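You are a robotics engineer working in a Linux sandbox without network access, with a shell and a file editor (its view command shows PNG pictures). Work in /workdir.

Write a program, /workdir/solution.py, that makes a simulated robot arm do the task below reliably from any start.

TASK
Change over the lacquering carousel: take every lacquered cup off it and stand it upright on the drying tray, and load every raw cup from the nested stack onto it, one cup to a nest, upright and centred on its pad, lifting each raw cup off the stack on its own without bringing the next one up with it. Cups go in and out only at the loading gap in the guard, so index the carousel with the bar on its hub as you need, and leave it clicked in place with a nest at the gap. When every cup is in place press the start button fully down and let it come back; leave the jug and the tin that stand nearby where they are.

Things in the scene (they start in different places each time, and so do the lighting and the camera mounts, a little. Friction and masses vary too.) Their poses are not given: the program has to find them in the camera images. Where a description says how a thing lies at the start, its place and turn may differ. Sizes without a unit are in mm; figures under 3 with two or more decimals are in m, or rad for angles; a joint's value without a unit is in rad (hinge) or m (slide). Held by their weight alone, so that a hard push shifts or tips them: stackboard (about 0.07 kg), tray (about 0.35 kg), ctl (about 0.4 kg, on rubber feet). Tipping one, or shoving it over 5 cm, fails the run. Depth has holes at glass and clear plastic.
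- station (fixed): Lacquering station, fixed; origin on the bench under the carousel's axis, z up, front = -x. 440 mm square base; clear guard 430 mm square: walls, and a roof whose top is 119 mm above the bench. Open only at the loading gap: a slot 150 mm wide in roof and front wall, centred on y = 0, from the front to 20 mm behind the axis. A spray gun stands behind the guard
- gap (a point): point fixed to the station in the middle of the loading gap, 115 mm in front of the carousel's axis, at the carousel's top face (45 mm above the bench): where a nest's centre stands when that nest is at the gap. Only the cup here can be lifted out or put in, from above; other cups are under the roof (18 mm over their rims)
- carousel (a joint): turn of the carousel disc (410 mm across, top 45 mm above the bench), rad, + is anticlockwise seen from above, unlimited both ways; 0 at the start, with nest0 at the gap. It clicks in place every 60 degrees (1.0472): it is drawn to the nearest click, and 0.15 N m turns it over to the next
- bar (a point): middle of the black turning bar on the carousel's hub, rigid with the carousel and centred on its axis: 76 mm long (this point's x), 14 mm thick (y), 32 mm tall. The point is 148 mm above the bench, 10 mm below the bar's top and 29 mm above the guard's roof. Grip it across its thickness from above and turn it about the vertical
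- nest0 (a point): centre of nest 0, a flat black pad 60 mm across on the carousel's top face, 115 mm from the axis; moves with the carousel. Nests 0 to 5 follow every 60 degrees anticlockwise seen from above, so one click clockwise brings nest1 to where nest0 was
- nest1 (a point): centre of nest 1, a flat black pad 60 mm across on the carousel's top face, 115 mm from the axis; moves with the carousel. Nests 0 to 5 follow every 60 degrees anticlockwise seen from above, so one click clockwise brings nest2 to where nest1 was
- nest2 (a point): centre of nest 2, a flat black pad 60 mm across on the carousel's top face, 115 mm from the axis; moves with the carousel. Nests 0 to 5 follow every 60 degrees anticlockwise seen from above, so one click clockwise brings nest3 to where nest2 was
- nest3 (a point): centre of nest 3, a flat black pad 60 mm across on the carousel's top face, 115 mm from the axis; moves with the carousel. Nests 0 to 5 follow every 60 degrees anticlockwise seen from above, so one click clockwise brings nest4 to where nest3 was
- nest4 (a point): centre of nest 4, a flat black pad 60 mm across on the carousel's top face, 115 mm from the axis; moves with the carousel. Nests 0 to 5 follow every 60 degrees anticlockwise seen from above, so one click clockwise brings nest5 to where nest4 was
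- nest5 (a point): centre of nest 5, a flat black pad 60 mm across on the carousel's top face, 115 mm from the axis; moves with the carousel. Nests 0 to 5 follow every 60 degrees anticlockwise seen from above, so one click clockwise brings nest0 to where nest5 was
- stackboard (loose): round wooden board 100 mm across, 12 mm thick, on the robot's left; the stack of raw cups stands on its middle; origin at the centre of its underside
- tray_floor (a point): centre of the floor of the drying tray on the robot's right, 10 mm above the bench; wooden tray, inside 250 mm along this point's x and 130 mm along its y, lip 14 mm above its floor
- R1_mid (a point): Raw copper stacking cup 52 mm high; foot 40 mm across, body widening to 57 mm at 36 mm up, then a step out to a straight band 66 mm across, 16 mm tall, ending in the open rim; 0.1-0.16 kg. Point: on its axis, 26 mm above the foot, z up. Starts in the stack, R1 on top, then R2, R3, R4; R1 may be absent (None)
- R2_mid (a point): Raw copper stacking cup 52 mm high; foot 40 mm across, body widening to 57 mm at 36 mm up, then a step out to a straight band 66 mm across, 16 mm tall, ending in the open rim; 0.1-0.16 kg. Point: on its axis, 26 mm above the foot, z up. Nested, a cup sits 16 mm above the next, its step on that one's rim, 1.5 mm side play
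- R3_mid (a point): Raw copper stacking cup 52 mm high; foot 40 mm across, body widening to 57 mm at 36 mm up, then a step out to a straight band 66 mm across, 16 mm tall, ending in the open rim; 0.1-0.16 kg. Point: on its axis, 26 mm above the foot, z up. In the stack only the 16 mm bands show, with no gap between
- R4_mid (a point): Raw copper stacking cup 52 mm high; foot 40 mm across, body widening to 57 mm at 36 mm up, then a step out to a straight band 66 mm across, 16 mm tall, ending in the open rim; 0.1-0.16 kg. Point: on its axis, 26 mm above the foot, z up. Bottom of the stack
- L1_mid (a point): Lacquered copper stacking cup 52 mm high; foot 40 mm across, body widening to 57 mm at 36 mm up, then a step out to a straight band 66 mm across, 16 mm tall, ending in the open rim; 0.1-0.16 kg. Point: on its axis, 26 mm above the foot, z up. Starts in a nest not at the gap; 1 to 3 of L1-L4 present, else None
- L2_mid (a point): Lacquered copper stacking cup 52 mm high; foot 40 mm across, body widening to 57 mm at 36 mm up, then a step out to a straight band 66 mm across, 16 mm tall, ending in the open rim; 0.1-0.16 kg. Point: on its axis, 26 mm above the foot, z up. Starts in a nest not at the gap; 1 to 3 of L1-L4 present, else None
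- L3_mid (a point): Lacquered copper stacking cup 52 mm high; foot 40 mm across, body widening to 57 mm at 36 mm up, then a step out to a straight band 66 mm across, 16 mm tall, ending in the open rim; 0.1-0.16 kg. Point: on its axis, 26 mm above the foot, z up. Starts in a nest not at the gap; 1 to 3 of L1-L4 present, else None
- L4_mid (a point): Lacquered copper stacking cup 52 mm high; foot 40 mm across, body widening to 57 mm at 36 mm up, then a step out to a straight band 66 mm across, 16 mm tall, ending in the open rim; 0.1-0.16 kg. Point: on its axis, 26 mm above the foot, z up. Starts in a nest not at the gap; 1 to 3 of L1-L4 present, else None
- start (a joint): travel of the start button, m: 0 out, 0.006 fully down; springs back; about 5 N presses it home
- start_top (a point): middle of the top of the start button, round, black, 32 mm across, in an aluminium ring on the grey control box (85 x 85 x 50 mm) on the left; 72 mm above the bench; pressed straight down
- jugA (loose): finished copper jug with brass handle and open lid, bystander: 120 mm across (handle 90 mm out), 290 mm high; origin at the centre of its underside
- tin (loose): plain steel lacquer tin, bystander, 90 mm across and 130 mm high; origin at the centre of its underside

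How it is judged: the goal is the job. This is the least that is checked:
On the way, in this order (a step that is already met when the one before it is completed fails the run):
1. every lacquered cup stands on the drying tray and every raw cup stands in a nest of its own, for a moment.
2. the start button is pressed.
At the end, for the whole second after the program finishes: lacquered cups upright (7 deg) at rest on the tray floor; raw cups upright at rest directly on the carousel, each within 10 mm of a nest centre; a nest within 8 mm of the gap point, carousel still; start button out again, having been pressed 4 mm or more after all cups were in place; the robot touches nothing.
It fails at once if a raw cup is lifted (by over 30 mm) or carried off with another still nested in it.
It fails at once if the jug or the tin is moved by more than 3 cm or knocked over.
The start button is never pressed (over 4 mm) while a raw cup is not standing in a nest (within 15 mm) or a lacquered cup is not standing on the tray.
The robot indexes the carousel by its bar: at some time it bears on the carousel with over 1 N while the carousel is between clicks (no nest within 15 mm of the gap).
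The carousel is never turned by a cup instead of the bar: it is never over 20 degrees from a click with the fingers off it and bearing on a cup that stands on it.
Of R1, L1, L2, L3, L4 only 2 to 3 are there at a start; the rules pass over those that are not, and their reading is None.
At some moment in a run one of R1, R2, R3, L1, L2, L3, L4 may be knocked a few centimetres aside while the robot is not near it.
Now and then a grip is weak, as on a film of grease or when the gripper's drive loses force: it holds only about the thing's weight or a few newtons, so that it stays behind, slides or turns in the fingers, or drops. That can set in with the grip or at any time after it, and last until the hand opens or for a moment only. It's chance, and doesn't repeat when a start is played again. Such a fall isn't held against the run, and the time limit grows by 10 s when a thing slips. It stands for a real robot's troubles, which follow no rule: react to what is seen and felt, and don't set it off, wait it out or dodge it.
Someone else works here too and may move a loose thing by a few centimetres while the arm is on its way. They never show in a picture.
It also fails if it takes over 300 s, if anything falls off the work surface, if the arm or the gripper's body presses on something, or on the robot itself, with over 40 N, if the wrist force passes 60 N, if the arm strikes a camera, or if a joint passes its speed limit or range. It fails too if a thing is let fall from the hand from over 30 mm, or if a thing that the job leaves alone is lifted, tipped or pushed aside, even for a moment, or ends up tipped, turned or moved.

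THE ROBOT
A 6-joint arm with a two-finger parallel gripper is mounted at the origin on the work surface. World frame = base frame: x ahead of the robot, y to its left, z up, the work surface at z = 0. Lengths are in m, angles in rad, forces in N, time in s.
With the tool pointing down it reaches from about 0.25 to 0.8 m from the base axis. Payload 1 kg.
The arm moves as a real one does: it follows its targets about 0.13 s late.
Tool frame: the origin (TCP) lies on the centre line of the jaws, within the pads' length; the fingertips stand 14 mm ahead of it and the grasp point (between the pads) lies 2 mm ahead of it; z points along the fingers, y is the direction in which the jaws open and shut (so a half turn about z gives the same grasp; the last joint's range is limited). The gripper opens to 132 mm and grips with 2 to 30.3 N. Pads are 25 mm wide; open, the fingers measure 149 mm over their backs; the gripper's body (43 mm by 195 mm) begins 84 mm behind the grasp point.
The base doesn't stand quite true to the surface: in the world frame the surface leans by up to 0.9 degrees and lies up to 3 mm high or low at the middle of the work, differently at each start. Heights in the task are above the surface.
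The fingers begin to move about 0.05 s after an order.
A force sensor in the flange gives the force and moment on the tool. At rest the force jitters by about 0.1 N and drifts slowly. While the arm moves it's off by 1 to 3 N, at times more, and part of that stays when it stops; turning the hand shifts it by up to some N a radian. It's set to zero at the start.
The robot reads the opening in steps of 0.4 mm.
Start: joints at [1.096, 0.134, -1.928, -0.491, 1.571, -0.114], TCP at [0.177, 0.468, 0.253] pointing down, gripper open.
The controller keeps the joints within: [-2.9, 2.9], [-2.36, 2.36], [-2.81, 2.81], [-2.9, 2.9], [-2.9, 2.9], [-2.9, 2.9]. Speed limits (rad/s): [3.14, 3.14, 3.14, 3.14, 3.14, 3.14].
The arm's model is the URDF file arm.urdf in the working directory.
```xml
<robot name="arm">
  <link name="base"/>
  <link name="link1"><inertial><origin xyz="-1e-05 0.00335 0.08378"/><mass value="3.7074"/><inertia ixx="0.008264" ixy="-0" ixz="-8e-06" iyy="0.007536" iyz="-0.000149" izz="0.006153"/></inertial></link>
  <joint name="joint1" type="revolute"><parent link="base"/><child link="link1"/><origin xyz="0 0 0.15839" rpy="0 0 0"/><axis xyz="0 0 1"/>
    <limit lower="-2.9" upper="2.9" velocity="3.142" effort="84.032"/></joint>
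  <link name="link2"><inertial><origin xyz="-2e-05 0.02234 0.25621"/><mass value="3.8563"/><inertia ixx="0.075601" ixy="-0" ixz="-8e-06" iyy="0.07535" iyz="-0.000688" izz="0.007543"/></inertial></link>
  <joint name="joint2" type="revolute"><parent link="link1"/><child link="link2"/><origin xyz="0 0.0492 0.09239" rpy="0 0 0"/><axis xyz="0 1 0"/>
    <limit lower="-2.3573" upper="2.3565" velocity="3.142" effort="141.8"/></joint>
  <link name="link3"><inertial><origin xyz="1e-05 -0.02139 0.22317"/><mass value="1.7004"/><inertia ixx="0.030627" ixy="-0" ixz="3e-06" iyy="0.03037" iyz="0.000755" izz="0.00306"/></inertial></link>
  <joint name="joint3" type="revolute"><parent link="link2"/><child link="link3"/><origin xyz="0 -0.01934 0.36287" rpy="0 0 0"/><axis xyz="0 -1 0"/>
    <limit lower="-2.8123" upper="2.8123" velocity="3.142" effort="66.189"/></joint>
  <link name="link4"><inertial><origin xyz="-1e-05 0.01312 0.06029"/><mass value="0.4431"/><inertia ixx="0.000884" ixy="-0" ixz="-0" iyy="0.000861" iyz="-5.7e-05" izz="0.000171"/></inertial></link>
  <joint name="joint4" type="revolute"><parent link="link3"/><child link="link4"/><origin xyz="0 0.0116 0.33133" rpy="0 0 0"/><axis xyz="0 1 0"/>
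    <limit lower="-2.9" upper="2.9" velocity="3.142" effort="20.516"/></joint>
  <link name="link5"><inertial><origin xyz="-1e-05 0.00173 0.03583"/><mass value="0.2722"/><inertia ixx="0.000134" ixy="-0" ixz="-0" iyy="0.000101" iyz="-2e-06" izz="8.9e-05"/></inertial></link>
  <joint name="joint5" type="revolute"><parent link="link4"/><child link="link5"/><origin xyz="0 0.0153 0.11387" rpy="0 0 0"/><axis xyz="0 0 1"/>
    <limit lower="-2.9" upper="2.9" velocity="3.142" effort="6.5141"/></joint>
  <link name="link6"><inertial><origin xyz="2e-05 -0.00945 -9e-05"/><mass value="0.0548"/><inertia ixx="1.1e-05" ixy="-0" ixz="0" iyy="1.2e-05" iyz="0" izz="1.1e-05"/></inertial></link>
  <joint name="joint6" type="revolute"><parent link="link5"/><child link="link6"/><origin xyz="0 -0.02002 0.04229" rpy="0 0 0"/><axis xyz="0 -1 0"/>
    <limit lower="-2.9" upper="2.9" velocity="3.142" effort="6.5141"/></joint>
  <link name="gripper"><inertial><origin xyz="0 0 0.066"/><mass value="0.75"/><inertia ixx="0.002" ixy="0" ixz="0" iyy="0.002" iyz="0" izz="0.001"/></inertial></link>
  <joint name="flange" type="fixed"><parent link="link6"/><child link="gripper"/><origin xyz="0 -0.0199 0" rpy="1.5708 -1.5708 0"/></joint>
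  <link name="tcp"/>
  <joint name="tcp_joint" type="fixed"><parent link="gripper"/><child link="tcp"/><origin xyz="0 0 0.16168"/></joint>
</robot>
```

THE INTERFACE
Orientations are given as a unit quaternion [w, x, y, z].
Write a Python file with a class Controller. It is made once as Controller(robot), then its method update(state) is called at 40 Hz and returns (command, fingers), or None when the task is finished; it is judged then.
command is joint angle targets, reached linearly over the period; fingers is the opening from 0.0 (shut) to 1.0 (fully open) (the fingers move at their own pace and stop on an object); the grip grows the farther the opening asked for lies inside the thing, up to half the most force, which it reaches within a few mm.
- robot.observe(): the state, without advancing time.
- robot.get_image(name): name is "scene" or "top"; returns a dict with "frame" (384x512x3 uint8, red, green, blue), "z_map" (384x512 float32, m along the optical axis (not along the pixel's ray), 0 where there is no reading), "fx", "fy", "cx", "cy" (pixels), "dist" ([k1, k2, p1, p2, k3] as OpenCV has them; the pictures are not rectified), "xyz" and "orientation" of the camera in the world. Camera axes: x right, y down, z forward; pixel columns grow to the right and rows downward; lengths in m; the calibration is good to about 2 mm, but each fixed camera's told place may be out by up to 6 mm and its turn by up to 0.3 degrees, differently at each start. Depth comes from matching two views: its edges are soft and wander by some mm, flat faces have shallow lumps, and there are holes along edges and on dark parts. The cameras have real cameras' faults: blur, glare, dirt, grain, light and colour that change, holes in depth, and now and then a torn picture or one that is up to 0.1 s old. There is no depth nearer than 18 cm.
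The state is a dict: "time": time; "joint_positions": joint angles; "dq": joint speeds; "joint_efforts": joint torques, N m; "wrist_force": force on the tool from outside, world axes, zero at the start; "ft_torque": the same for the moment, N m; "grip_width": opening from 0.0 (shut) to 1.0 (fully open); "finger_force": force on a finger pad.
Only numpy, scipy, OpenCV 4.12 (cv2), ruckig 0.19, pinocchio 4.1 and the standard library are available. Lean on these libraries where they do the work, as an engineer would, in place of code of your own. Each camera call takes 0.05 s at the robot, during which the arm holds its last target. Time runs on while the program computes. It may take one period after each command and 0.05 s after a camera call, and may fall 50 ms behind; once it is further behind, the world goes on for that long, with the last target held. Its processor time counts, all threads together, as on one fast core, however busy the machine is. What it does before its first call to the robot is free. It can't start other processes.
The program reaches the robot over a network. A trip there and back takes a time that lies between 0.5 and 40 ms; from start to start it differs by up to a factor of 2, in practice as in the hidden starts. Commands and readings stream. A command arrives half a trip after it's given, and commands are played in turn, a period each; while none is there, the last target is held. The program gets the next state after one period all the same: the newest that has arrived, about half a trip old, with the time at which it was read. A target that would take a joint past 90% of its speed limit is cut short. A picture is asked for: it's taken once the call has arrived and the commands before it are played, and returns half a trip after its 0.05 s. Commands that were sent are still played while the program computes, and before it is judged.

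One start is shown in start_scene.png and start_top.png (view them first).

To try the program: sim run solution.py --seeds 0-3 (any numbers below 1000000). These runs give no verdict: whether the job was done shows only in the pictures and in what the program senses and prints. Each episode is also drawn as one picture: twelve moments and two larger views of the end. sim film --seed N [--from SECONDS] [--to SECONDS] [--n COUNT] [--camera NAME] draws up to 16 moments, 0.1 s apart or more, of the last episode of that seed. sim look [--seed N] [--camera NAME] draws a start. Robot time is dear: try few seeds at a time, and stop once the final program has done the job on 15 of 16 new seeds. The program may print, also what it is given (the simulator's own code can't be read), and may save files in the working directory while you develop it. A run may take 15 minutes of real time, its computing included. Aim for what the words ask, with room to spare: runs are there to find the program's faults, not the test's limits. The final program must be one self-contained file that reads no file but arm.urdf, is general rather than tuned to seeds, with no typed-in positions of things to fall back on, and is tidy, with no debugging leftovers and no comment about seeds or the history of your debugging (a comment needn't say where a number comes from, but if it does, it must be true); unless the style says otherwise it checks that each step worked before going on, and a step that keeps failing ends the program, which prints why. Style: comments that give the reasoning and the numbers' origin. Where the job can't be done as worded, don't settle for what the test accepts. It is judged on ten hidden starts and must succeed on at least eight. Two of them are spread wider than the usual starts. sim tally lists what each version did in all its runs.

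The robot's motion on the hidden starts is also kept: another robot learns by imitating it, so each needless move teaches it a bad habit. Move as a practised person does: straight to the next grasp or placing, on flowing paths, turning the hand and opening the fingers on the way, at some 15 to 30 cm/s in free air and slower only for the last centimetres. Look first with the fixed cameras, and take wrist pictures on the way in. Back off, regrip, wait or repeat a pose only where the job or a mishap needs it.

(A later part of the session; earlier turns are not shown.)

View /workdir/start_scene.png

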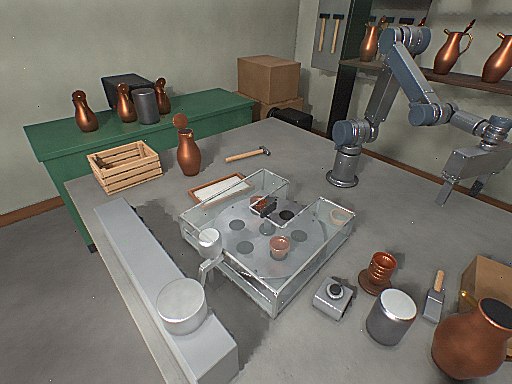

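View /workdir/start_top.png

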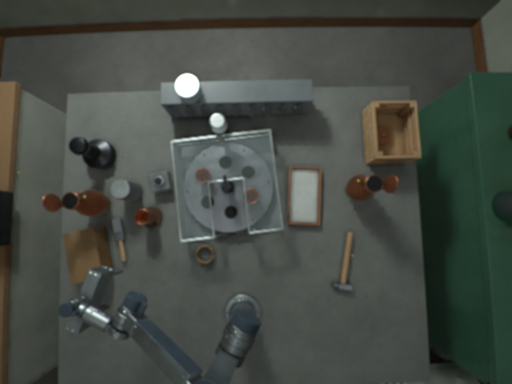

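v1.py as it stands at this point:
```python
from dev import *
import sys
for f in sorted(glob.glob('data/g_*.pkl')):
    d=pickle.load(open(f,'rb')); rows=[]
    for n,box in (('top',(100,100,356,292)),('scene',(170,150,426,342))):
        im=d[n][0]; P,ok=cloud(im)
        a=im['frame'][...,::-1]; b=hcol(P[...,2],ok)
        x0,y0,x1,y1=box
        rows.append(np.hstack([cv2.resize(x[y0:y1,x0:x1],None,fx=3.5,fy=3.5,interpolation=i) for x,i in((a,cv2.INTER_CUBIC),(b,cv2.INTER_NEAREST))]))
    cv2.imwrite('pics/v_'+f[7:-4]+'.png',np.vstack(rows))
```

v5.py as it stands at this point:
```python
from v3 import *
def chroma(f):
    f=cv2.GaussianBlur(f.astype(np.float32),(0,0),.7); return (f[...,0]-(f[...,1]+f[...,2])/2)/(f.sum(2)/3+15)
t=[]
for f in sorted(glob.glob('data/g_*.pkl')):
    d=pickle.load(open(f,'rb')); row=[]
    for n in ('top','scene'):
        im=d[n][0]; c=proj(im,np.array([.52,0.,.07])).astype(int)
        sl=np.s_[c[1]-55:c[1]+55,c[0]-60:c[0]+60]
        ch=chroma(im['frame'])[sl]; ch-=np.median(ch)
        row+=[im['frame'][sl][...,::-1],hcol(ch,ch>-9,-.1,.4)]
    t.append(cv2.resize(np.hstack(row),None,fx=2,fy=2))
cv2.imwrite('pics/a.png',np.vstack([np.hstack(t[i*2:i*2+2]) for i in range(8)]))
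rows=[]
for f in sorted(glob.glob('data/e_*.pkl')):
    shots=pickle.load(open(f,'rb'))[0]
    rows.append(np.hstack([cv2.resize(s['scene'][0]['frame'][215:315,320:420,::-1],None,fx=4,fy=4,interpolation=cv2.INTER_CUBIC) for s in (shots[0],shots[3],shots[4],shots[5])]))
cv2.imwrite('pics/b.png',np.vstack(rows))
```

```bash
cd /workdir; mkdir -p src; cat > src/a_head.py <<'E'
"""Change over the lacquering carousel.

The two fixed cameras are first calibrated against the robot's own body, because their told
poses can be a centimetre out at the bench and a raw cup offers only a 16 mm band to grip.
From then on everything is in the station's frame: origin on the bench under the carousel's
axis, z normal to the bench, loading gap towards -x. The job is a loop that picks the next step
from what was last seen, so a knocked, moved or dropped thing just changes the next step.

Lengths are in m, angles in rad, forces in N, times in s.
"""
import itertools
from dataclasses import dataclass

import cv2
import numpy as np
import pinocchio as pin
import ruckig
from scipy.optimize import least_squares

cv2.setNumThreads(1)

# Sizes from the task description.
PERIOD = 0.025
GUARD_HALF, SLOT_HALF, SLOT_END, ROOF_Z = 0.215, 0.075, 0.020, 0.119
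DISC_Z, DISC_R, NEST_R, PAD_R, CLICK = 0.045, 0.205, 0.115, 0.030, np.pi / 3
GAP = np.array([-NEST_R, 0.0])
BAR_HALF, BAR_THICK, BAR_BOTTOM, BAR_TOP = 0.038, 0.014, 0.126, 0.158
CUP_H, CUP_R, FOOT_R, WAIST_R, BAND = 0.052, 0.033, 0.020, 0.0285, 0.016
BOARD_Z, BOARD_R = 0.012, 0.050
TRAY_HALF, TRAY_Z, LIP_Z = np.array([0.125, 0.065]), 0.010, 0.024
BOX_HALF, BOX_Z, BUTTON_Z, BUTTON_R, BUTTON_TRAVEL = 0.0425, 0.050, 0.072, 0.016, 0.006
MAX_OPENING, FINGER_THICK, PAD_HALF, TIP_AHEAD = 0.132, 0.0085, 0.0125, 0.014
BODY_HALF, BODY_ABOVE_TIP = np.array([0.0215, 0.0975]), 0.096
JOINT_LIMIT = np.array([2.9, 2.36, 2.81, 2.9, 2.9, 2.9])

LIP_THICK = 0.010  # measured in the pictures


class Failure(Exception):
    """The job cannot go on; the message says why."""


def rot2(angle):
    c, s = np.cos(angle), np.sin(angle)
    return np.array([[c, -s], [s, c]])


def wrap(angle, period=2 * np.pi):
    return (angle + period / 2) % period - period / 2


def grid(xs, ys):
    """All pairs (x, y), with shape (len(ys), len(xs), 2)."""
    return np.stack(np.meshgrid(xs, ys), -1)


def at_height(xy, z):
    xy = np.asarray(xy, float)
    return np.concatenate([xy, np.full(xy.shape[:-1] + (1,), z)], -1)


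def circle(radius, count=24):
    angle = np.arange(count) * 2 * np.pi / count
    return radius * np.c_[np.cos(angle), np.sin(angle)]


def box_distance(xy, half):
    """Signed distance to a rectangle centred on the origin."""
    d = np.abs(xy) - half
    return np.linalg.norm(np.maximum(d, 0), axis=-1) + np.minimum(d.max(-1), 0)


def roof_distance(xy):
    """Signed distance, in plan, to the guard's roof."""
    slot = box_distance(xy - [SLOT_END - 1.0, 0], [1.0, SLOT_HALF])
    return np.maximum(box_distance(xy, GUARD_HALF), -slot)


# ----------------------------------------------------------------------------- the arm

def flat_patch(link, axis, side, level, span_a, span_b):
    """Points and normals, 6 mm apart, on a face of a link that is square to one of its axes."""
    ab = grid(np.arange(*span_a, 0.006), np.arange(*span_b, 0.006)).reshape(-1, 2)
    return link, np.insert(ab, axis, level, 1), np.insert(0 * ab, axis, side, 1)


def round_patch(link, axis, centre, radius, span):
    """The same for a cylinder along one of the link's axes."""
    ring, levels = circle(1.0, round(2 * np.pi * radius / 0.006)), np.arange(*span, 0.006)
    ab = np.tile(ring, (len(levels), 1))
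    return (link, np.insert(centre + radius * ab, axis, np.repeat(levels, len(ring)), 1),
            np.insert(ab, axis, 0, 1))


class Arm:
    """Kinematics, and as much of the arm's shape as the cameras need."""

    # The URDF has no shapes. These were fitted to depth pictures of the arm, except for the
    # gripper's body, whose size is given. Each patch stops about 1 cm short of the edges,
    # where depth is soft.
    PATCHES = [
        round_patch('base', 2, (0, 0), 0.0526, (0.035, 0.131)),
        round_patch('link1', 1, (0, 0.0924), 0.0545, (-0.062, 0.031)),
        flat_patch('link1', 1, -1, -0.0776, (-0.024, 0.025), (0.068, 0.117)),
        flat_patch('link2', 0, 1, 0.0361, (0.009, 0.046), (0.08, 0.27)),
        flat_patch('link2', 0, -1, -0.0361, (0.009, 0.046), (0.08, 0.27)),
        flat_patch('link2', 1, 1, 0.0569, (-0.024, 0.025), (0.08, 0.27)),
        flat_patch('link2', 1, -1, -0.0033, (-0.024, 0.025), (0.08, 0.27)),
        flat_patch('link3', 0, 1, 0.0255, (-0.035, -0.010), (0.07, 0.27)),
        flat_patch('link3', 0, -1, -0.0255, (-0.035, -0.010), (0.07, 0.27)),
        flat_patch('link3', 1, 1, -0.0024, (-0.012, 0.013), (0.07, 0.27)),
        flat_patch('link3', 1, -1, -0.0449, (-0.012, 0.013), (0.07, 0.27)),
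        round_patch('link4', 2, (0, 0.0153), 0.0231, (0.055, 0.096)),
        flat_patch('tcp', 0, 1, BODY_HALF[0], (-0.084, 0.085), (-0.150, -0.093)),
        flat_patch('tcp', 0, -1, -BODY_HALF[0], (-0.084, 0.085), (-0.150, -0.093)),
        flat_patch('tcp', 1, 1, BODY_HALF[1], (-0.012, 0.013), (-0.150, -0.093)),
        flat_patch('tcp', 1, -1, -BODY_HALF[1], (-0.012, 0.013), (-0.150, -0.093)),
        flat_patch('tcp', 2, -1, -0.1617, (-0.012, 0.013), (0.039, 0.088)),
        flat_patch('tcp', 2, -1, -0.1617, (-0.012, 0.013), (-0.087, -0.038)),
    ]
    # Boxes (link, low corner, high corner) that enclose the arm, to mask it in pictures.
    BOXES = [
        ('base', (-0.075, -0.075, 0), (0.075, 0.075, 0.20)),
        ('link1', (-0.060, -0.080, 0.03), (0.060, 0.095, 0.155)),
        ('link2', (-0.040, -0.008, 0), (0.040, 0.062, 0.36)),
        ('link2', (-0.050, -0.060, 0.31), (0.050, 0.100, 0.415)),
        ('link3', (-0.030, -0.050, 0), (0.030, 0.002, 0.33)),
        ('link3', (-0.040, -0.090, 0.285), (0.040, 0.050, 0.372)),
        ('link4', (-0.030, -0.015, 0), (0.030, 0.050, 0.14)),
        ('tcp', (-0.030, -0.030, -0.26), (0.030, 0.030, -0.16)),
        ('tcp', (-0.022, -0.098, -0.162), (0.022, 0.098, -0.075)),
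    ]

    def __init__(self):
        self.model = pin.buildModelFromUrdf('arm.urdf')
        self.data = self.model.createData()
        self.base = pin.SE3.Identity()  # the robot's base in the frame being worked in

    def links(self, q):
        pin.framesForwardKinematics(self.model, self.data, q)
        return {name: self.base * self.data.oMf[self.model.getFrameId(name)]
                for name in ('base', 'link1', 'link2', 'link3', 'link4', 'tcp')}

    def tip(self, q):
        """The point midway between the fingertips."""
        return self.links(q)['tcp'].act(np.array([0, 0, TIP_AHEAD]))

    def solve(self, tip, rotation, q):
        """Joint angles near q that put the fingertips at a pose, by Newton's method."""
        goal = self.base.actInv(pin.SE3(rotation, tip - TIP_AHEAD * rotation[:, 2]))
        tcp = self.model.getFrameId('tcp')
        for _ in range(30):
            jacobian = pin.computeFrameJacobian(self.model, self.data, q, tcp, pin.LOCAL)
            pin.framesForwardKinematics(self.model, self.data, q)
            error = pin.log6(self.data.oMf[tcp].actInv(goal)).vector
            if np.abs(error).max() < 1e-6:
                return q if (np.abs(q) < JOINT_LIMIT - 0.02).all() else None
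            step = np.linalg.lstsq(jacobian, error, rcond=None)[0]
            q = q + step / max(1.0, np.abs(step).max() / 0.4)
        return None

    def surface(self, q):
        links = self.links(q)
        points = [p @ links[k].rotation.T + links[k].translation for k, p, _ in self.PATCHES]
        normals = [n @ links[k].rotation.T for k, _, n in self.PATCHES]
        return np.vstack(points), np.vstack(normals)

    def hulls(self, q, opening):
        """Corner points of convex pieces that together cover the arm and its fingers."""
        fingers = [('tcp', (-PAD_HALF, side * opening / 2, -0.08),
                    (PAD_HALF, side * (opening / 2 + FINGER_THICK), TIP_AHEAD)) for side in (-1, 1)]
        links = self.links(q)
        return [np.array(list(itertools.product(*zip(low, high)))) @ links[k].rotation.T
                + links[k].translation for k, low, high in self.BOXES + fingers]


# ------------------------------------------------------------------------- the cameras

class Camera:
    """A fixed camera: its lens, its pose in the frame being worked in and its depth scale."""

    def __init__(self, image):
        self.matrix = np.array([[image['fx'], 0, image['cx']], [0, image['fy'], image['cy']],
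                                [0, 0, 1]])
        self.dist = np.asarray(image['dist'], float)
        rotation = pin.Quaternion(*map(float, image['orientation'])).normalized().matrix()
        self.pose = pin.SE3(rotation, np.array(image['xyz'], float))
        self.scale = 1.0
        rows, columns = image['z_map'].shape
        flat, _ = cv2.initInverseRectificationMap(self.matrix, self.dist, None, np.eye(3),
                                                  (columns, rows), cv2.CV_32FC2)
        self.rays = at_height(flat, 1.0)

    def project(self, points):
        """Pixels and depths of points. (cv2.projectPoints is slow: it also makes Jacobians.)"""
        local = (points - self.pose.translation) @ self.pose.rotation
        depth = np.maximum(local[..., 2], 0.05)
        flat = local[..., :2] / depth[..., None]
        r2 = np.minimum(flat[..., 0] ** 2 + flat[..., 1] ** 2, 2.0)
        flat *= (1 + r2 * (self.dist[0] + r2 * (self.dist[1] + r2 * self.dist[4])))[..., None]
        return (flat * self.matrix.diagonal()[:2] + self.matrix[:2, 2]).astype(np.float32), depth

    def cast(self, points, z):
        """Where the lines of sight through the points meet the level z."""
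        eye = self.pose.translation
        return (eye + (points - eye) * (z - eye[2]) / (points[..., 2:] - eye[2]))[..., :2]


def sample(image, pixels, mode=cv2.INTER_LINEAR):
    """The image's values at the pixels; NaN outside it."""
    rows = pixels if pixels.ndim == 3 else pixels[None]
    return cv2.remap(image, rows, None, mode, borderValue=np.nan).reshape(pixels.shape[:-1])


def merged(images):
    """Colour and depth (NaN in holes) of one picture, or the median of three, which is proof
    against a torn one."""
    def middle(arrays):
        if len(arrays) == 1:
            return arrays[0]
        a, b, c = arrays
        return np.maximum(np.minimum(a, b), np.minimum(np.maximum(a, b), c))
    depth = middle([image['z_map'] for image in images])
    return (middle([image['frame'] for image in images]),
            np.where(depth > 0, depth, np.nan).astype(np.float32))


def calibrate(cameras, depths, arm, q):
    """Correct each camera's pose and depth scale so that it sees the arm where the joints say it
    is, and so that both see the same flat bench. Returns the bench's frame in the robot's."""
    body, normals = arm.surface(q)
    floor = grid(np.arange(0.1, 0.8, 0.015), np.arange(-0.55, 0.55, 0.015)).reshape(-1, 2)
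    plane_rows = np.c_[floor - [0.5, 0], np.ones(len(floor))]
    normals = np.vstack([normals, np.tile([0, 0, 1.0], (len(floor), 1))])
    # The errors of neighbouring depth pixels go together, so each counts as less than it seems.
    weight = np.r_[np.full(len(body), 0.006), np.full(len(floor), 0.008)] ** -2
    # Unknowns: shift, turn and depth scale of each camera, then the bench's slopes and height.
    # Their spreads are about half of the stated worst cases; the scale's was measured.
    prior = np.r_[np.tile([0.003] * 3 + [0.002] * 3 + [0.003], len(cameras)), 0.01, 0.01, 0.003] ** -2
    told = [camera.pose.copy() for camera in cameras]
    x = np.zeros(len(prior))
    for cutoff in (0.020, 0.015, 0.010, 0.007, 0.006, 0.006, 0.006):
        hessian, gradient = np.diag(prior), prior * x
        model = np.vstack([body, np.c_[floor, plane_rows @ x[-3:]]])
        for i, (camera, depth) in enumerate(zip(cameras, depths)):
            pixels, expected = camera.project(model)
            sight = model - camera.pose.translation
            seen = sight * (sample(depth, pixels) * camera.scale / expected)[:, None]
            error = ((seen - sight) * normals).sum(1)
            facing = -(sight * normals).sum(1) > 0.4 * np.linalg.norm(sight, axis=1)
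            use = facing & (np.abs(error) < cutoff)
            if use[:len(body)].sum() < 150:
                raise Failure('a camera does not see enough of the arm to be calibrated')
            jacobian = np.zeros((len(model), len(x)))
            jacobian[:, 7 * i:7 * i + 7] = np.c_[normals, np.cross(seen, normals),
                                                 (seen * normals).sum(1)]
            jacobian[len(body):, -3:] = -plane_rows
            tukey = weight[use] * (1 - (error[use] / cutoff) ** 2) ** 2
            hessian += jacobian[use].T @ (jacobian[use] * tukey[:, None])
            gradient += jacobian[use].T @ (tukey * error[use])
        x -= np.linalg.solve(hessian, gradient)
        for camera, pose, fix in zip(cameras, told, x[:-3].reshape(-1, 7)):
            camera.pose = pin.SE3(pin.exp3(fix[3:6]) @ pose.rotation, pose.translation + fix[:3])
            camera.scale = 1 + fix[6]
    slope_x, slope_y, height = x[-3:]
    return pin.SE3(pin.exp3(np.array([slope_y, -slope_x, 0])), np.array([0, 0, height - 0.5 * slope_x]))


class View:
    """One picture, with the arm masked out, and ways to read it at places in the scene."""

    def __init__(self, camera, colour, depth, hulls):
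        self.camera, self.colour, self.depth = camera, colour, depth * np.float32(camera.scale)
        self.arm_depth = np.full(depth.shape, np.inf, np.float32)
        # The outline is 2 pixels thick outside each piece, for blur and the picture's age.
        for pixels, depths in sorted(map(camera.project, hulls), key=lambda p: -p[1].min()):
            outline = cv2.convexHull(np.round(pixels).astype(np.int32))
            cv2.fillConvexPoly(self.arm_depth, outline, float(depths.min()))
            cv2.polylines(self.arm_depth, [outline], True, float(depths.min()), 4)

    def layer(self, feature, xy, z):
        """A feature of the picture, read at the places xy on the level z; NaN where hidden."""
        pixels, depth = self.camera.project(at_height(xy, z))
        if feature == 'hole':
            value = sample(np.isnan(self.depth).astype(np.float32), pixels)
        elif feature == 'height':
            eye = self.camera.pose.translation[2]
            value = eye + (z - eye) * sample(self.depth, pixels) / depth
        else:
            rgb = cv2.remap(self.colour, pixels, None, cv2.INTER_LINEAR).astype(np.float32)
            red, green, blue = cv2.split(cv2.GaussianBlur(rgb, (0, 0), 1.0))
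            grey = (red + green + blue) / 3
            if feature == 'dark':
                value = -np.log(grey + 15)
            else:  # 'red': copper and wood against the greys, whatever the brightness
                value = np.where(grey < 248, (red - (green + blue) / 2) / (grey + 25), np.nan)
        return np.where(sample(self.arm_depth, pixels, cv2.INTER_NEAREST) > depth, value, np.nan)

    def cloud(self, xy, reach, top, step=1):
        """Measured points, not on the arm, in the part of the picture that shows the square of
        half-width reach about xy, from the bench up to top."""
        square = xy + grid([-1, 1], [-1, 1]).reshape(-1, 2) * reach
        pixels, _ = self.camera.project(np.vstack([at_height(square, 0), at_height(square, top)]))
        (u0, v0), (u1, v1) = np.maximum([pixels.min(0), pixels.max(0) + 1], 0).astype(int)
        window = np.s_[v0:v1:step, u0:u1:step]
        depth = self.depth[window]
        use = depth < self.arm_depth[window] - 0.03
        points = (self.camera.rays[window][use] * depth[use, None]) @ self.camera.pose.rotation.T
        points += self.camera.pose.translation
        return points[(np.abs(points[:, :2] - xy) < reach).all(1) & (points[:, 2] < top)]


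# ---------------------------------------------------------------------- finding things

def correlate(layer, shape):
    """Slide a shape over a layer, leaving out the NaNs of both. Returns maps of the normalised
    correlation, of the contrast, and of the share of the shape that was in sight."""
    seen, care = (np.isfinite(a).astype(np.float32) for a in (layer, shape))
    level = np.nanmean(layer) if seen.any() else 0.0
    f, t = (np.nan_to_num(a).astype(np.float32) for a in (layer - level, shape - np.nanmean(shape)))
    n, st, stt, sf, sff, sft = (cv2.matchTemplate(a, b, cv2.TM_CCORR) for a, b in (
        (seen, care), (seen, t), (seen, t * t), (f, care), (f * f, care), (f, t)))
    n = np.maximum(n, 1)
    whole = (t * t).sum()
    covariance = sft - sf * st / n
    spread = np.maximum(stt - st * st / n, 1e-3 * whole)
    likeness = covariance / np.sqrt(spread * np.maximum(sff - sf * sf / n, 1e-6))
    return np.clip(likeness, 0, 0.97), covariance / spread, spread / whole


@dataclass
class Match:
    xy: np.ndarray
    yaw: float
    score: float  # summed over the cues: a correlation of 0.6 gives 0.45, one of 0.9 gives 1.7
    sight: float  # the largest share of the shape that a cue had in sight at the guess


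def search(cues, guess, reach, size, step, yaws=(0.0,)):
    """Find a shape of half-size `size` within `reach` of a guess. A cue is a function that gives
    a layer on a grid of places, one that gives the shape on a grid of offsets, and the contrast
    below which a likeness is put down to noise. Each cue adds its log-likelihood, so a washed-out
    or hidden view simply has no say."""
    slide = np.ceil(np.broadcast_to(reach, 2) / step).astype(int)
    half = np.ceil(np.broadcast_to(size, 2) / step).astype(int)
    offsets = grid(*(np.arange(-k, k + 1) * step for k in half))
    places = guess + grid(*(np.arange(-k, k + 1) * step for k in slide + half))
    scores, sight = np.zeros((len(yaws), 2 * slide[1] + 1, 2 * slide[0] + 1)), 0.0
    for read, draw, faint in cues:
        layer = read(places)
        for score, yaw in zip(scores, yaws):
            likeness, contrast, share = correlate(layer, draw(offsets @ rot2(yaw)))
            trust = np.clip(contrast / faint, 0, 1) * np.clip(share / 0.45, 0, 1)
            score -= np.log(1 - (likeness * trust) ** 2)
            sight = max(sight, share[slide[1], slide[0]])
    best = np.unravel_index(scores.argmax(), scores.shape)
    peak = np.array(best, float)
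    for axis, i in enumerate(best):  # a parabola through the peak places it between the steps
        if 0 < i < scores.shape[axis] - 1:
            a, b, c = (scores[best[:axis] + (j,) + best[axis + 1:]] for j in (i - 1, i, i + 1))
            peak[axis] += 0.5 * (c - a) / max(2 * b - a - c, 1e-9)
    return Match(guess + (peak[:0:-1] - slide) * step, np.interp(peak[0], range(len(yaws)), yaws),
                 scores[best], sight)


def blob(distance, margin, soft=0.003):
    """A shape from its signed distance: 1 inside, 0 in a margin around it and NaN beyond."""
    return np.where(distance < margin, 0.5 - 0.5 * np.tanh(distance / soft), np.nan)


def cue(view, feature, z, draw, faint):
    return (lambda xy: view.layer(feature, xy, z)), draw, faint


def find_station(top):
    """The clear roof leaves a hole of its own shape in the top camera's depth."""
    roof = [cue(top, 'hole', ROOF_Z, lambda d: blob(roof_distance(d) + 0.005, 0.030, 0.004), 0.3)]
    rough = search(roof, np.array([0.55, 0]), 0.25, 0.32, 0.010, np.radians(np.arange(-40, 41, 4)))
    fine = search(roof, rough.xy, 0.012, 0.31, 0.004, rough.yaw + np.radians(np.arange(-3, 3.1, 1)))
    if fine.score < 0.6:
        raise Failure('the station is not to be seen')
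    return fine


def cup_rings(foot, axis=(0, 0, 1), count=1):
    """Points around the outside of a cup, or of a stack of them, whose hull is its outline."""
    frame = pin.Quaternion.FromTwoVectors(np.array([0, 0, 1.0]), np.array(axis, float)).matrix()
    rings = (FOOT_R, 0), (CUP_R, CUP_H - BAND), (CUP_R, CUP_H + (count - 1) * BAND)
    return foot + np.vstack([at_height(circle(r), h) for r, h in rings]) @ frame.T


def hull_distance(xy, points):
    """Signed distance from a square grid of places to the convex hull of some points."""
    step = xy[0, 1, 0] - xy[0, 0, 0]
    inside = np.zeros(xy.shape[:2], np.uint8)
    corners = cv2.convexHull(np.round((points - xy[0, 0]) / step * 16).astype(np.int32))
    cv2.fillConvexPoly(inside, corners, 1, shift=4)
    return step * (cv2.distanceTransform(1 - inside, cv2.DIST_L2, 3)
                   - cv2.distanceTransform(inside, cv2.DIST_L2, 3))


def spot_cup(views, guess, foot_z, reach, clutter):
    """Find an upright cup by its colour alone, which also works through the guard. `clutter`
    lists convex things, as points, that may hide the cup or be taken for it."""
    level = foot_z + CUP_H - BAND

    def colour_cue(view):
        def read(xy):
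            layer = view.layer('red', xy, level)
            mask, step = np.zeros(layer.shape, np.uint8), xy[0, 1, 0] - xy[0, 0, 0]
            for points in clutter:
                corners = np.round((view.camera.cast(points, level) - xy[0, 0]) / step)
                cv2.fillConvexPoly(mask, cv2.convexHull(corners.astype(np.int32)), 1)
            layer[cv2.dilate(mask, np.ones((3, 3), np.uint8)) > 0] = np.nan
            # Flattened off, so that the outline counts and not the highlights inside it.
            ground = np.nanpercentile(layer[::3, ::3], 30) if np.isfinite(layer[::3, ::3]).any() else 0
            return 0.2 * np.tanh((layer - ground) / 0.2)
        outline = view.camera.cast(cup_rings(at_height(guess, foot_z)), level) - guess
        return read, (lambda d: blob(hull_distance(d, outline), 0.014, 0.004)), 0.05

    return search([colour_cue(view) for view in views], guess, reach, 0.072, 0.003)


def wall_distance(radius, height, count=1):
    """Distance to the wall of a cup, or of a stack, from a point given about its axis and foot."""
    rise = (count - 1) * BAND
    lines = [((FOOT_R, 0), (WAIST_R, CUP_H - BAND)), ((WAIST_R, CUP_H - BAND), (CUP_R, CUP_H - BAND)),
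             ((CUP_R, CUP_H - BAND), (CUP_R, CUP_H + rise)),
             ((0, rise + 0.002), (FOOT_R - 0.002, rise + 0.002)),
             ((FOOT_R - 0.002, rise + 0.002), (WAIST_R - 0.002, rise + CUP_H - BAND)),
             ((CUP_R - 0.002, rise + CUP_H - BAND), (CUP_R - 0.002, rise + CUP_H))]
    squares = []
    for (r0, h0), (r1, h1) in lines:
        dr, dh = r1 - r0, h1 - h0
        t = np.clip(((radius - r0) * dr + (height - h0) * dh) / (dr * dr + dh * dh), 0, 1)
        squares.append((radius - r0 - t * dr) ** 2 + (height - h0 - t * dh) ** 2)
    return np.sqrt(np.min(squares, 0))
E
cat > t1.py <<'E'
import sys,glob,pickle,time
exec(open('src/a_head.py').read())
np.set_printoptions(precision=1,suppress=True,linewidth=220)
def setup(d):
    arm=Arm(); q=d['state']['joint_positions']
    cams=[Camera(d[n][0]) for n in ('top','scene')]; pics=[merged((d[n]*2)[:3]) for n in ('top','scene')]
    def reframe(T):
        arm.base=T.actInv(arm.base)
        for c in cams: c.pose=T.actInv(c.pose)
    reframe(calibrate(cams,[p[1] for p in pics],arm,q))
    V=[View(c,*p,arm.hulls(q,.132)) for c,p in zip(cams,pics)]
    st=find_station(V[0]); reframe(pin.SE3(pin.exp3(np.array([0,0,st.yaw])),at_height(st.xy,0)))
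    return arm,cams,V,st
def load():
    return [pickle.load(open(f,'rb')) for f in sorted(glob.glob('data/g_*.pkl'))]+[pickle.load(open(f,'rb'))[0][0] for f in sorted(glob.glob('data/e_*.pkl'))]
if __name__=='__main__':
  for d in load():
    t=time.process_time(); arm,cams,V,st=setup(d); t=time.process_time()-t
    print('station',st.xy*1e3,'%.1f %.2f'%(np.degrees(st.yaw),st.score),'t %.2f'%t)
    bar=[np.array(list(itertools.product((-.04,.04),(-.009,.009),(.126,.158))))]
    rails=[at_height([[-.215,s*.072],[.02,s*.072],[.02,s*.079],[-.215,s*.079]],.119) for s in (1,-1)]
    for i in range(6):
        c=rot2(i*CLICK)@GAP; s='   '
        for vs in ([V[0]],[V[1]],V):
            t=time.process_time(); m=spot_cup(vs,c,.045,.05,bar+rails); t=time.process_time()-t
            s+=' | %s %.2f %.2f'%((m.xy-c)*1e3,m.score,m.sight)
        if m.score<.6:
            s='    empty %.2f pads'%m.score
            for v in V:
                m=search([cue(v,'dark',DISC_Z,lambda d:blob(np.linalg.norm(d,axis=-1)-PAD_R,.012),.1)],c,.01,.045,.002); s+=' | %s %.2f'%((m.xy-c)*1e3,m.score)
        print(s,'t %.3f'%t)
E
OMP_NUM_THREADS=1 OPENBLAS_NUM_THREADS=1 python3 t1.py
```

```text
station [548.7 -38. ] -3.8 1.70 t 0.41
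    empty 0.02 pads | [ 0.2 -2.2] 2.05 | [ -0.2 -10. ] 0.25 t 0.013
    empty 0.02 pads | [-1.4 -3.4] 1.58 | [-6.3 -0.2] 0.35 t 0.012
    empty 0.01 pads | [-0.2  0. ] 2.05 | [-1.8 -0. ] 2.67 t 0.010
    empty 0.01 pads | [ 0.2 -4.6] 1.93 | [-1.6 -1.7] 2.33 t 0.010
    | [-0.9 -0.2] 2.20 0.96 | [-3.3 -2.5] 2.03 1.00 | [-1.7 -1.5] 3.92 1.00 t 0.012
    | [ 0.4 -1.3] 1.81 0.80 | [-3.4 -2.7] 1.91 0.92 | [-0.8 -1.3] 3.38 0.92 t 0.009
station [552.8   3.9] -6.6 1.72 t 0.28
    empty 0.03 pads | [0.1 1.8] 2.64 | [ 1.7 -2.6] 0.48 t 0.008
    empty 0.04 pads | [-4.   0.1] 0.32 | [2.5 2.8] 0.59 t 0.008
    | [47.3 51. ] 0.00 0.00 | [ 0.4 -2. ] 2.26 1.00 | [ 0.4 -2. ] 2.26 1.00 t 0.008
    empty 0.02 pads | [2.6 3.8] 1.32 | [1.8 2.9] 1.82 t 0.008
    empty 0.04 pads | [-0.   0.5] 1.36 | [1.2 0.8] 2.79 t 0.009
    | [-3.  -1.7] 1.73 0.68 | [-0.  -1.1] 2.54 0.92 | [-0.7 -1.2] 4.02 0.92 t 0.009
station [591.1 -25.6] -6.3 1.70 t 0.34
    empty 0.02 pads | [-0.4 -1.1] 1.95 | [ 0.5 -2.4] 0.51 t 0.012
    | [0.5 0.4] 2.25 0.84 | [-1.2 -2.2] 0.89 0.36 | [0.3 0.1] 3.13 0.84 t 0.013
    | [-0.3  0.9] 1.87 0.96 | [-1.2 -3. ] 1.97 1.00 | [-0.4 -1. ] 3.60 1.00 t 0.012
    empty 0.01 pads | [-0.9  1.4] 2.38 | [-0.4  0.6] 2.51 t 0.016
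    empty 0.01 pads | [-0.8  0.4] 2.51 | [-0.3 -0.3] 2.83 t 0.012
    empty 0.01 pads | [-0.4 -3.1] 1.11 | [ 1.  -0.7] 2.83 t 0.011
station [569.8   0. ] 1.0 1.76 t 0.41
    empty 0.05 pads | [2.2 0.2] 1.95 | [0.5 1.2] 0.74 t 0.012
    empty 0.08 pads | [-0.1 -0.7] 1.97 | [-10.  10.] 0.24 t 0.014
    empty 0.03 pads | [ 0.2 -1.5] 2.40 | [-0.4  5. ] 2.83 t 0.012
    empty 0.03 pads | [0.9 2.9] 2.17 | [-0.6  6.2] 1.99 t 0.011
    | [0.3 0.9] 2.16 0.96 | [-2.3  2.6] 2.34 1.00 | [-1.   2.3] 4.13 1.00 t 0.016
    empty 0.04 pads | [ 1.5 -1.8] 1.57 | [-0.6  4.4] 1.99 t 0.013
station [594.6   6.5] -4.3 1.76 t 0.39
    empty 0.02 pads | [ 0.  -0.4] 1.93 | [ 2.5 -3.6] 0.45 t 0.013
    empty 0.02 pads | [-0.5 -5.2] 1.66 | [2.1 6.3] 0.47 t 0.011
    | [-0.9 -0.2] 2.17 0.97 | [ 1.1 -1.3] 2.31 1.00 | [ 0.3 -0.7] 4.48 1.00 t 0.013
    empty 0.01 pads | [ 0.1 -0.5] 2.68 | [1.8 1. ] 2.83 t 0.013
    | [ 0.3 -0.9] 2.10 0.97 | [ 0.8 -0.5] 2.54 1.00 | [ 0.6 -0.7] 4.64 1.00 t 0.012
    | [-0.5 -1.5] 1.85 0.82 | [ 0.7 -0.8] 2.46 0.90 | [ 0.3 -1. ] 4.32 0.90 t 0.013
station [ 527.7 -117.7] -5.7 1.73 t 0.39
    empty 0.04 pads | [ 0.2 -1.1] 1.95 | [-1.5 -2.1] 0.18 t 0.013
    empty 0.13 pads | [0.9 2.1] 1.74 | [-5.4 -6.7] 0.41 t 0.012
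    | [-0.6 -0.3] 1.56 0.96 | [-0.7  0.2] 1.41 1.00 | [-0.6 -0.1] 2.97 1.00 t 0.013
    empty 0.03 pads | [-1.8 -2.1] 2.38 | [0.1 1.8] 2.83 t 0.010
    | [-0.9  1.2] 2.03 0.97 | [-1.9 -0.7] 2.01 1.00 | [-1.4  0.7] 3.96 1.00 t 0.011
    | [-0.4 -0.5] 1.43 0.84 | [-1.4  0.5] 1.90 0.95 | [-1.   0.1] 3.33 0.95 t 0.011
station [598.1 -47.5] -3.3 1.75 t 0.38
    empty 0.03 pads | [-1.  -0.6] 2.70 | [ 2.5 -3.4] 0.26 t 0.011
    empty 0.02 pads | [-1.2 -0.9] 1.16 | [ 6.4 10. ] 0.47 t 0.013
    empty 0.18 pads | [-1.9  1.1] 2.43 | [2.4 5.3] 1.79 t 0.012
    empty 0.01 pads | [-1.2  1.5] 2.45 | [2.2 4.7] 2.30 t 0.011
    empty 0.00 pads | [-1.   0.2] 2.83 | [1.8 3.3] 2.32 t 0.012
    | [-1.6 -0.7] 1.40 0.83 | [-0.4  0.5] 1.83 0.92 | [-0.8  0. ] 3.23 0.92 t 0.012
station [598.3  22.6] -6.1 1.62 t 0.38
    empty 0.03 pads | [ 0.6 -0.3] 1.86 | [ 0.8 -1.4] 0.41 t 0.012
    empty 0.02 pads | [-1.2 -1.1] 2.33 | [ 5.4 10. ] 0.39 t 0.012
    empty 0.02 pads | [-1.5 -0.1] 2.14 | [1.  4.6] 2.83 t 0.011
    empty 0.01 pads | [-3.6  0.3] 2.22 | [0.8 5.3] 2.52 t 0.012
    empty 0.02 pads | [-1.8  1.5] 2.38 | [-0.5  3. ] 2.83 t 0.012
    | [-2.3 -1.3] 2.11 0.83 | [-2.3 -0.3] 2.19 0.92 | [-2.3 -0.8] 4.30 0.92 t 0.010
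station [537.   66.5] 6.1 1.67 t 0.36
    empty 0.06 pads | [-0.9  1.2] 2.37 | [ 0.4 -0.2] 2.10 t 0.011
    empty 0.05 pads | [-0.7 -7.2] 1.06 | [ -3.5 -10. ] 0.05 t 0.013
    | [-1.   1.2] 1.75 0.96 | [-2.5 -2.8] 2.28 1.00 | [-1.1 -0.4] 3.73 1.00 t 0.010
    empty 0.01 pads | [-1.2  0.8] 2.60 | [-0.6 -0.2] 2.58 t 0.011
    | [-0.8  0.8] 2.09 0.97 | [-3.2 -1.9] 2.22 1.00 | [-1.7 -0.8] 4.09 1.00 t 0.013
    | [-0.2 -0. ] 1.86 0.83 | [-3.7 -2.2] 2.20 0.88 | [-1.4 -0.6] 3.68 0.88 t 0.013
station [567.   80.5] -6.9 1.78 t 0.39
    empty 0.03 pads | [ 0.1 -1.3] 2.28 | [ 0.7 -4.6] 0.79 t 0.013
    | [-0.5  0.7] 2.13 0.85 | [0.7 1.8] 2.47 0.47 | [-0.5  1.4] 4.50 0.85 t 0.014
    empty 0.00 pads | [-0.2 -0.3] 2.19 | [1.  2.1] 2.65 t 0.013
    empty 0.03 pads | [-0.7 -3.9] 1.35 | [1.7 1.2] 2.08 t 0.012
    empty 0.02 pads | [-1.1  2.2] 2.34 | [-0.4  2.1] 2.83 t 0.013
    empty 0.00 pads | [-1.4 -3.2] 1.00 | [-0.2  1.8] 2.83 t 0.012
station [602.5  34.2] 5.0 1.73 t 0.41
    empty 0.12 pads | [-1.8 -1.2] 2.44 | [ 0.3 -2.2] 1.37 t 0.013
    empty 0.07 pads | [-0.5 -0.8] 1.96 | [-10.  10.] 0.10 t 0.013
    | [-0.8  0.4] 2.34 0.96 | [-2.3 -2.5] 1.58 1.00 | [-0.8  0.1] 3.89 1.00 t 0.013
    empty 0.00 pads | [0.1 0.6] 2.62 | [0.1 0.5] 2.80 t 0.011
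    | [-0.7 -0.5] 2.13 0.96 | [-2.3 -2.1] 2.06 1.00 | [-0.9 -0.8] 4.12 1.00 t 0.013
    empty 0.01 pads | [-0.2 -4.1] 0.55 | [-0.4 -0.3] 2.21 t 0.013
station [591.1  50.6] 3.8 1.82 t 0.41
    empty 0.03 pads | [-0.6 -1.4] 2.17 | [ 0.3 -2.9] 1.15 t 0.011
    | [0.5 0.7] 1.93 0.79 | [-0.2  2. ] 1.55 0.59 | [-0.   1.3] 3.42 0.79 t 0.011
    | [ 0.1 -3. ] 1.08 0.40 | [-1.  -0.5] 2.07 1.00 | [-1.8 -1.9] 3.05 1.00 t 0.009
    empty 0.02 pads | [0.7 0.7] 2.19 | [0.7 1.3] 2.77 t 0.008
    empty 0.01 pads | [ 1.2 -0.1] 2.29 | [1.2 1.2] 2.28 t 0.010
    empty 0.02 pads | [-2.1 -5.5] 0.95 | [-0.1  0.6] 2.83 t 0.012
station [604.5   2.7] 3.6 1.70 t 0.41
    empty 0.07 pads | [ 1.1 -1.4] 1.86 | [ 0.3 -2.6] 0.83 t 0.012
    | [1.4 0.1] 1.94 0.84 | [-0.8  3.2] 1.86 0.50 | [0.  1.3] 3.56 0.84 t 0.013
    | [-0.4  0.4] 1.99 0.96 | [-0.3  0.2] 2.26 1.00 | [-0.3  0.3] 4.24 1.00 t 0.013
    empty 0.05 pads | [-0.1 -2.8] 2.08 | [1.  1.7] 2.44 t 0.014
    empty 0.02 pads | [-1.7  1.7] 2.54 | [-0.5  2.9] 2.83 t 0.013
    empty 0.00 pads | [-1.8 -1.7] 2.04 | [-0.5  2. ] 2.83 t 0.012
station [558.8  56.7] -3.4 1.69 t 0.41
    empty 0.28 pads | [-0.6  0.2] 2.22 | [-1.5 -2.4] 0.95 t 0.012
    empty 0.08 pads | [-1.3  1.1] 2.53 | [-10.  10.] 0.23 t 0.012
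    | [0.1 1.3] 1.98 0.97 | [-2.1 -1.1] 2.51 1.00 | [-1.2  0.6] 4.27 1.00 t 0.013
    empty 0.04 pads | [-0.8  1.9] 2.54 | [-1.3  1.6] 2.83 t 0.013
    empty 0.00 pads | [-0.7  0.7] 2.83 | [-1.5  1. ] 2.83 t 0.013
    | [-2.  -0.1] 2.11 0.79 | [-3.2  0. ] 2.56 0.89 | [-2.7 -0. ] 4.67 0.89 t 0.013
station [ 562.7 -108.3] -5.1 1.80 t 0.41
    empty 0.08 pads | [ 0.9 -2.7] 2.01 | [ -0.4 -10. ] 0.10 t 0.013
    | [-0.7 -0.8] 1.98 0.83 | [-1.2 -5.9] 0.45 0.28 | [-0.7 -1.2] 2.34 0.83 t 0.012
    empty 0.02 pads | [-0.1  0.7] 2.16 | [0.5 0.4] 2.81 t 0.011
    empty 0.03 pads | [ 0.4 -4.8] 1.85 | [ 1.4 -1.8] 2.14 t 0.012
    empty 0.01 pads | [-1.1 -0.1] 2.81 | [-0.1 -0.3] 2.83 t 0.011
    | [-0.9 -0. ] 2.38 0.80 | [-1.5 -2.6] 2.39 0.96 | [-0.6 -1.2] 4.44 0.96 t 0.011
station [527. 113.] -1.6 1.77 t 0.38
    empty 0.01 pads | [0.1 0.4] 1.99 | [ 0.3 -1.5] 1.65 t 0.011
    empty 0.17 pads | [-1.6 -0.1] 2.51 | [-10.   -5.9] 0.21 t 0.011
    | [ 0.6 -0.5] 2.26 0.98 | [-1.4 -0.3] 2.22 1.00 | [-0.4 -0.4] 4.48 1.00 t 0.011
    empty 0.16 pads | [ 0.3 -1.9] 2.44 | [0.4 0.1] 2.83 t 0.011
    | [-0. -0.] 2.56 0.97 | [-0.4 -0.3] 2.56 1.00 | [-0.2 -0.2] 5.13 1.00 t 0.012
    empty 0.04 pads | [-0.2 -2.7] 1.03 | [ 0.3 -0. ] 2.83 t 0.011
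station [576.5 -32.9] -5.5 1.58 t 0.40
    empty 0.03 pads | [ 0.5 -0.5] 1.89 | [-0.1 -5.6] 0.23 t 0.011
    | [-1.2 -0.1] 2.19 0.84 | [-0. -4.] 0.70 0.33 | [-1.1 -0.4] 2.85 0.84 t 0.013
    empty 0.04 pads | [-1.9 -0.4] 2.27 | [0.4 0.3] 2.65 t 0.012
    empty 0.01 pads | [0.5 0.2] 2.10 | [ 0.7 -1.7] 2.83 t 0.011
    empty 0.01 pads | [ 2.2 -0.8] 2.54 | [ 1.7 -1.6] 2.83 t 0.008
    | [-1.  -1.2] 2.15 0.79 | [-0.4 -2.3] 2.13 0.94 | [-0.7 -1.8] 4.22 0.94 t 0.008
station [601.5 -16.6] -2.4 1.65 t 0.26
    empty 0.01 pads | [-1.3 -2.3] 2.22 | [-0.7 -4.7] 0.35 t 0.009
    empty 0.02 pads | [-1.1 -4.8] 1.76 | [-2.9 10. ] 0.33 t 0.009
    | [ 0.2 -0.1] 2.36 0.96 | [-0.8 -0.6] 2.00 1.00 | [-0.3 -0.3] 4.36 1.00 t 0.008
    empty 0.00 pads | [-0.5 -0.3] 2.79 | [-0.4  3.3] 2.63 t 0.009
    | [-1.1 -0.5] 2.07 0.96 | [-2.4 -0.3] 2.27 1.00 | [-1.9 -0.5] 4.28 1.00 t 0.009
    | [-2.6 -3.2] 1.92 0.82 | [-2.5 -0.7] 2.21 0.93 | [-3.1 -1.9] 3.93 0.93 t 0.008
station [532.6  83.8] -1.8 1.64 t 0.27
    empty 0.05 pads | [ 0.9 -2.1] 2.08 | [ 3.1 -5.1] 0.95 t 0.009
    | [-1.9  0.1] 2.34 0.85 | [0.6 2.7] 1.69 0.56 | [-1.4  0.9] 3.77 0.85 t 0.009
    empty 0.01 pads | [-1.2 -0.1] 2.82 | [1.7 0.6] 2.35 t 0.008
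    empty 0.01 pads | [ 1.  -3.6] 1.99 | [ 2.7 -0.3] 2.51 t 0.008
    | [-0.8  1.4] 1.88 0.96 | [ 0.8 -1.4] 2.24 1.00 | [ 0.2 -0.3] 4.12 1.00 t 0.008
    empty 0.02 pads | [-0.5 -4.4] 0.72 | [2.7 0.7] 2.83 t 0.009
```

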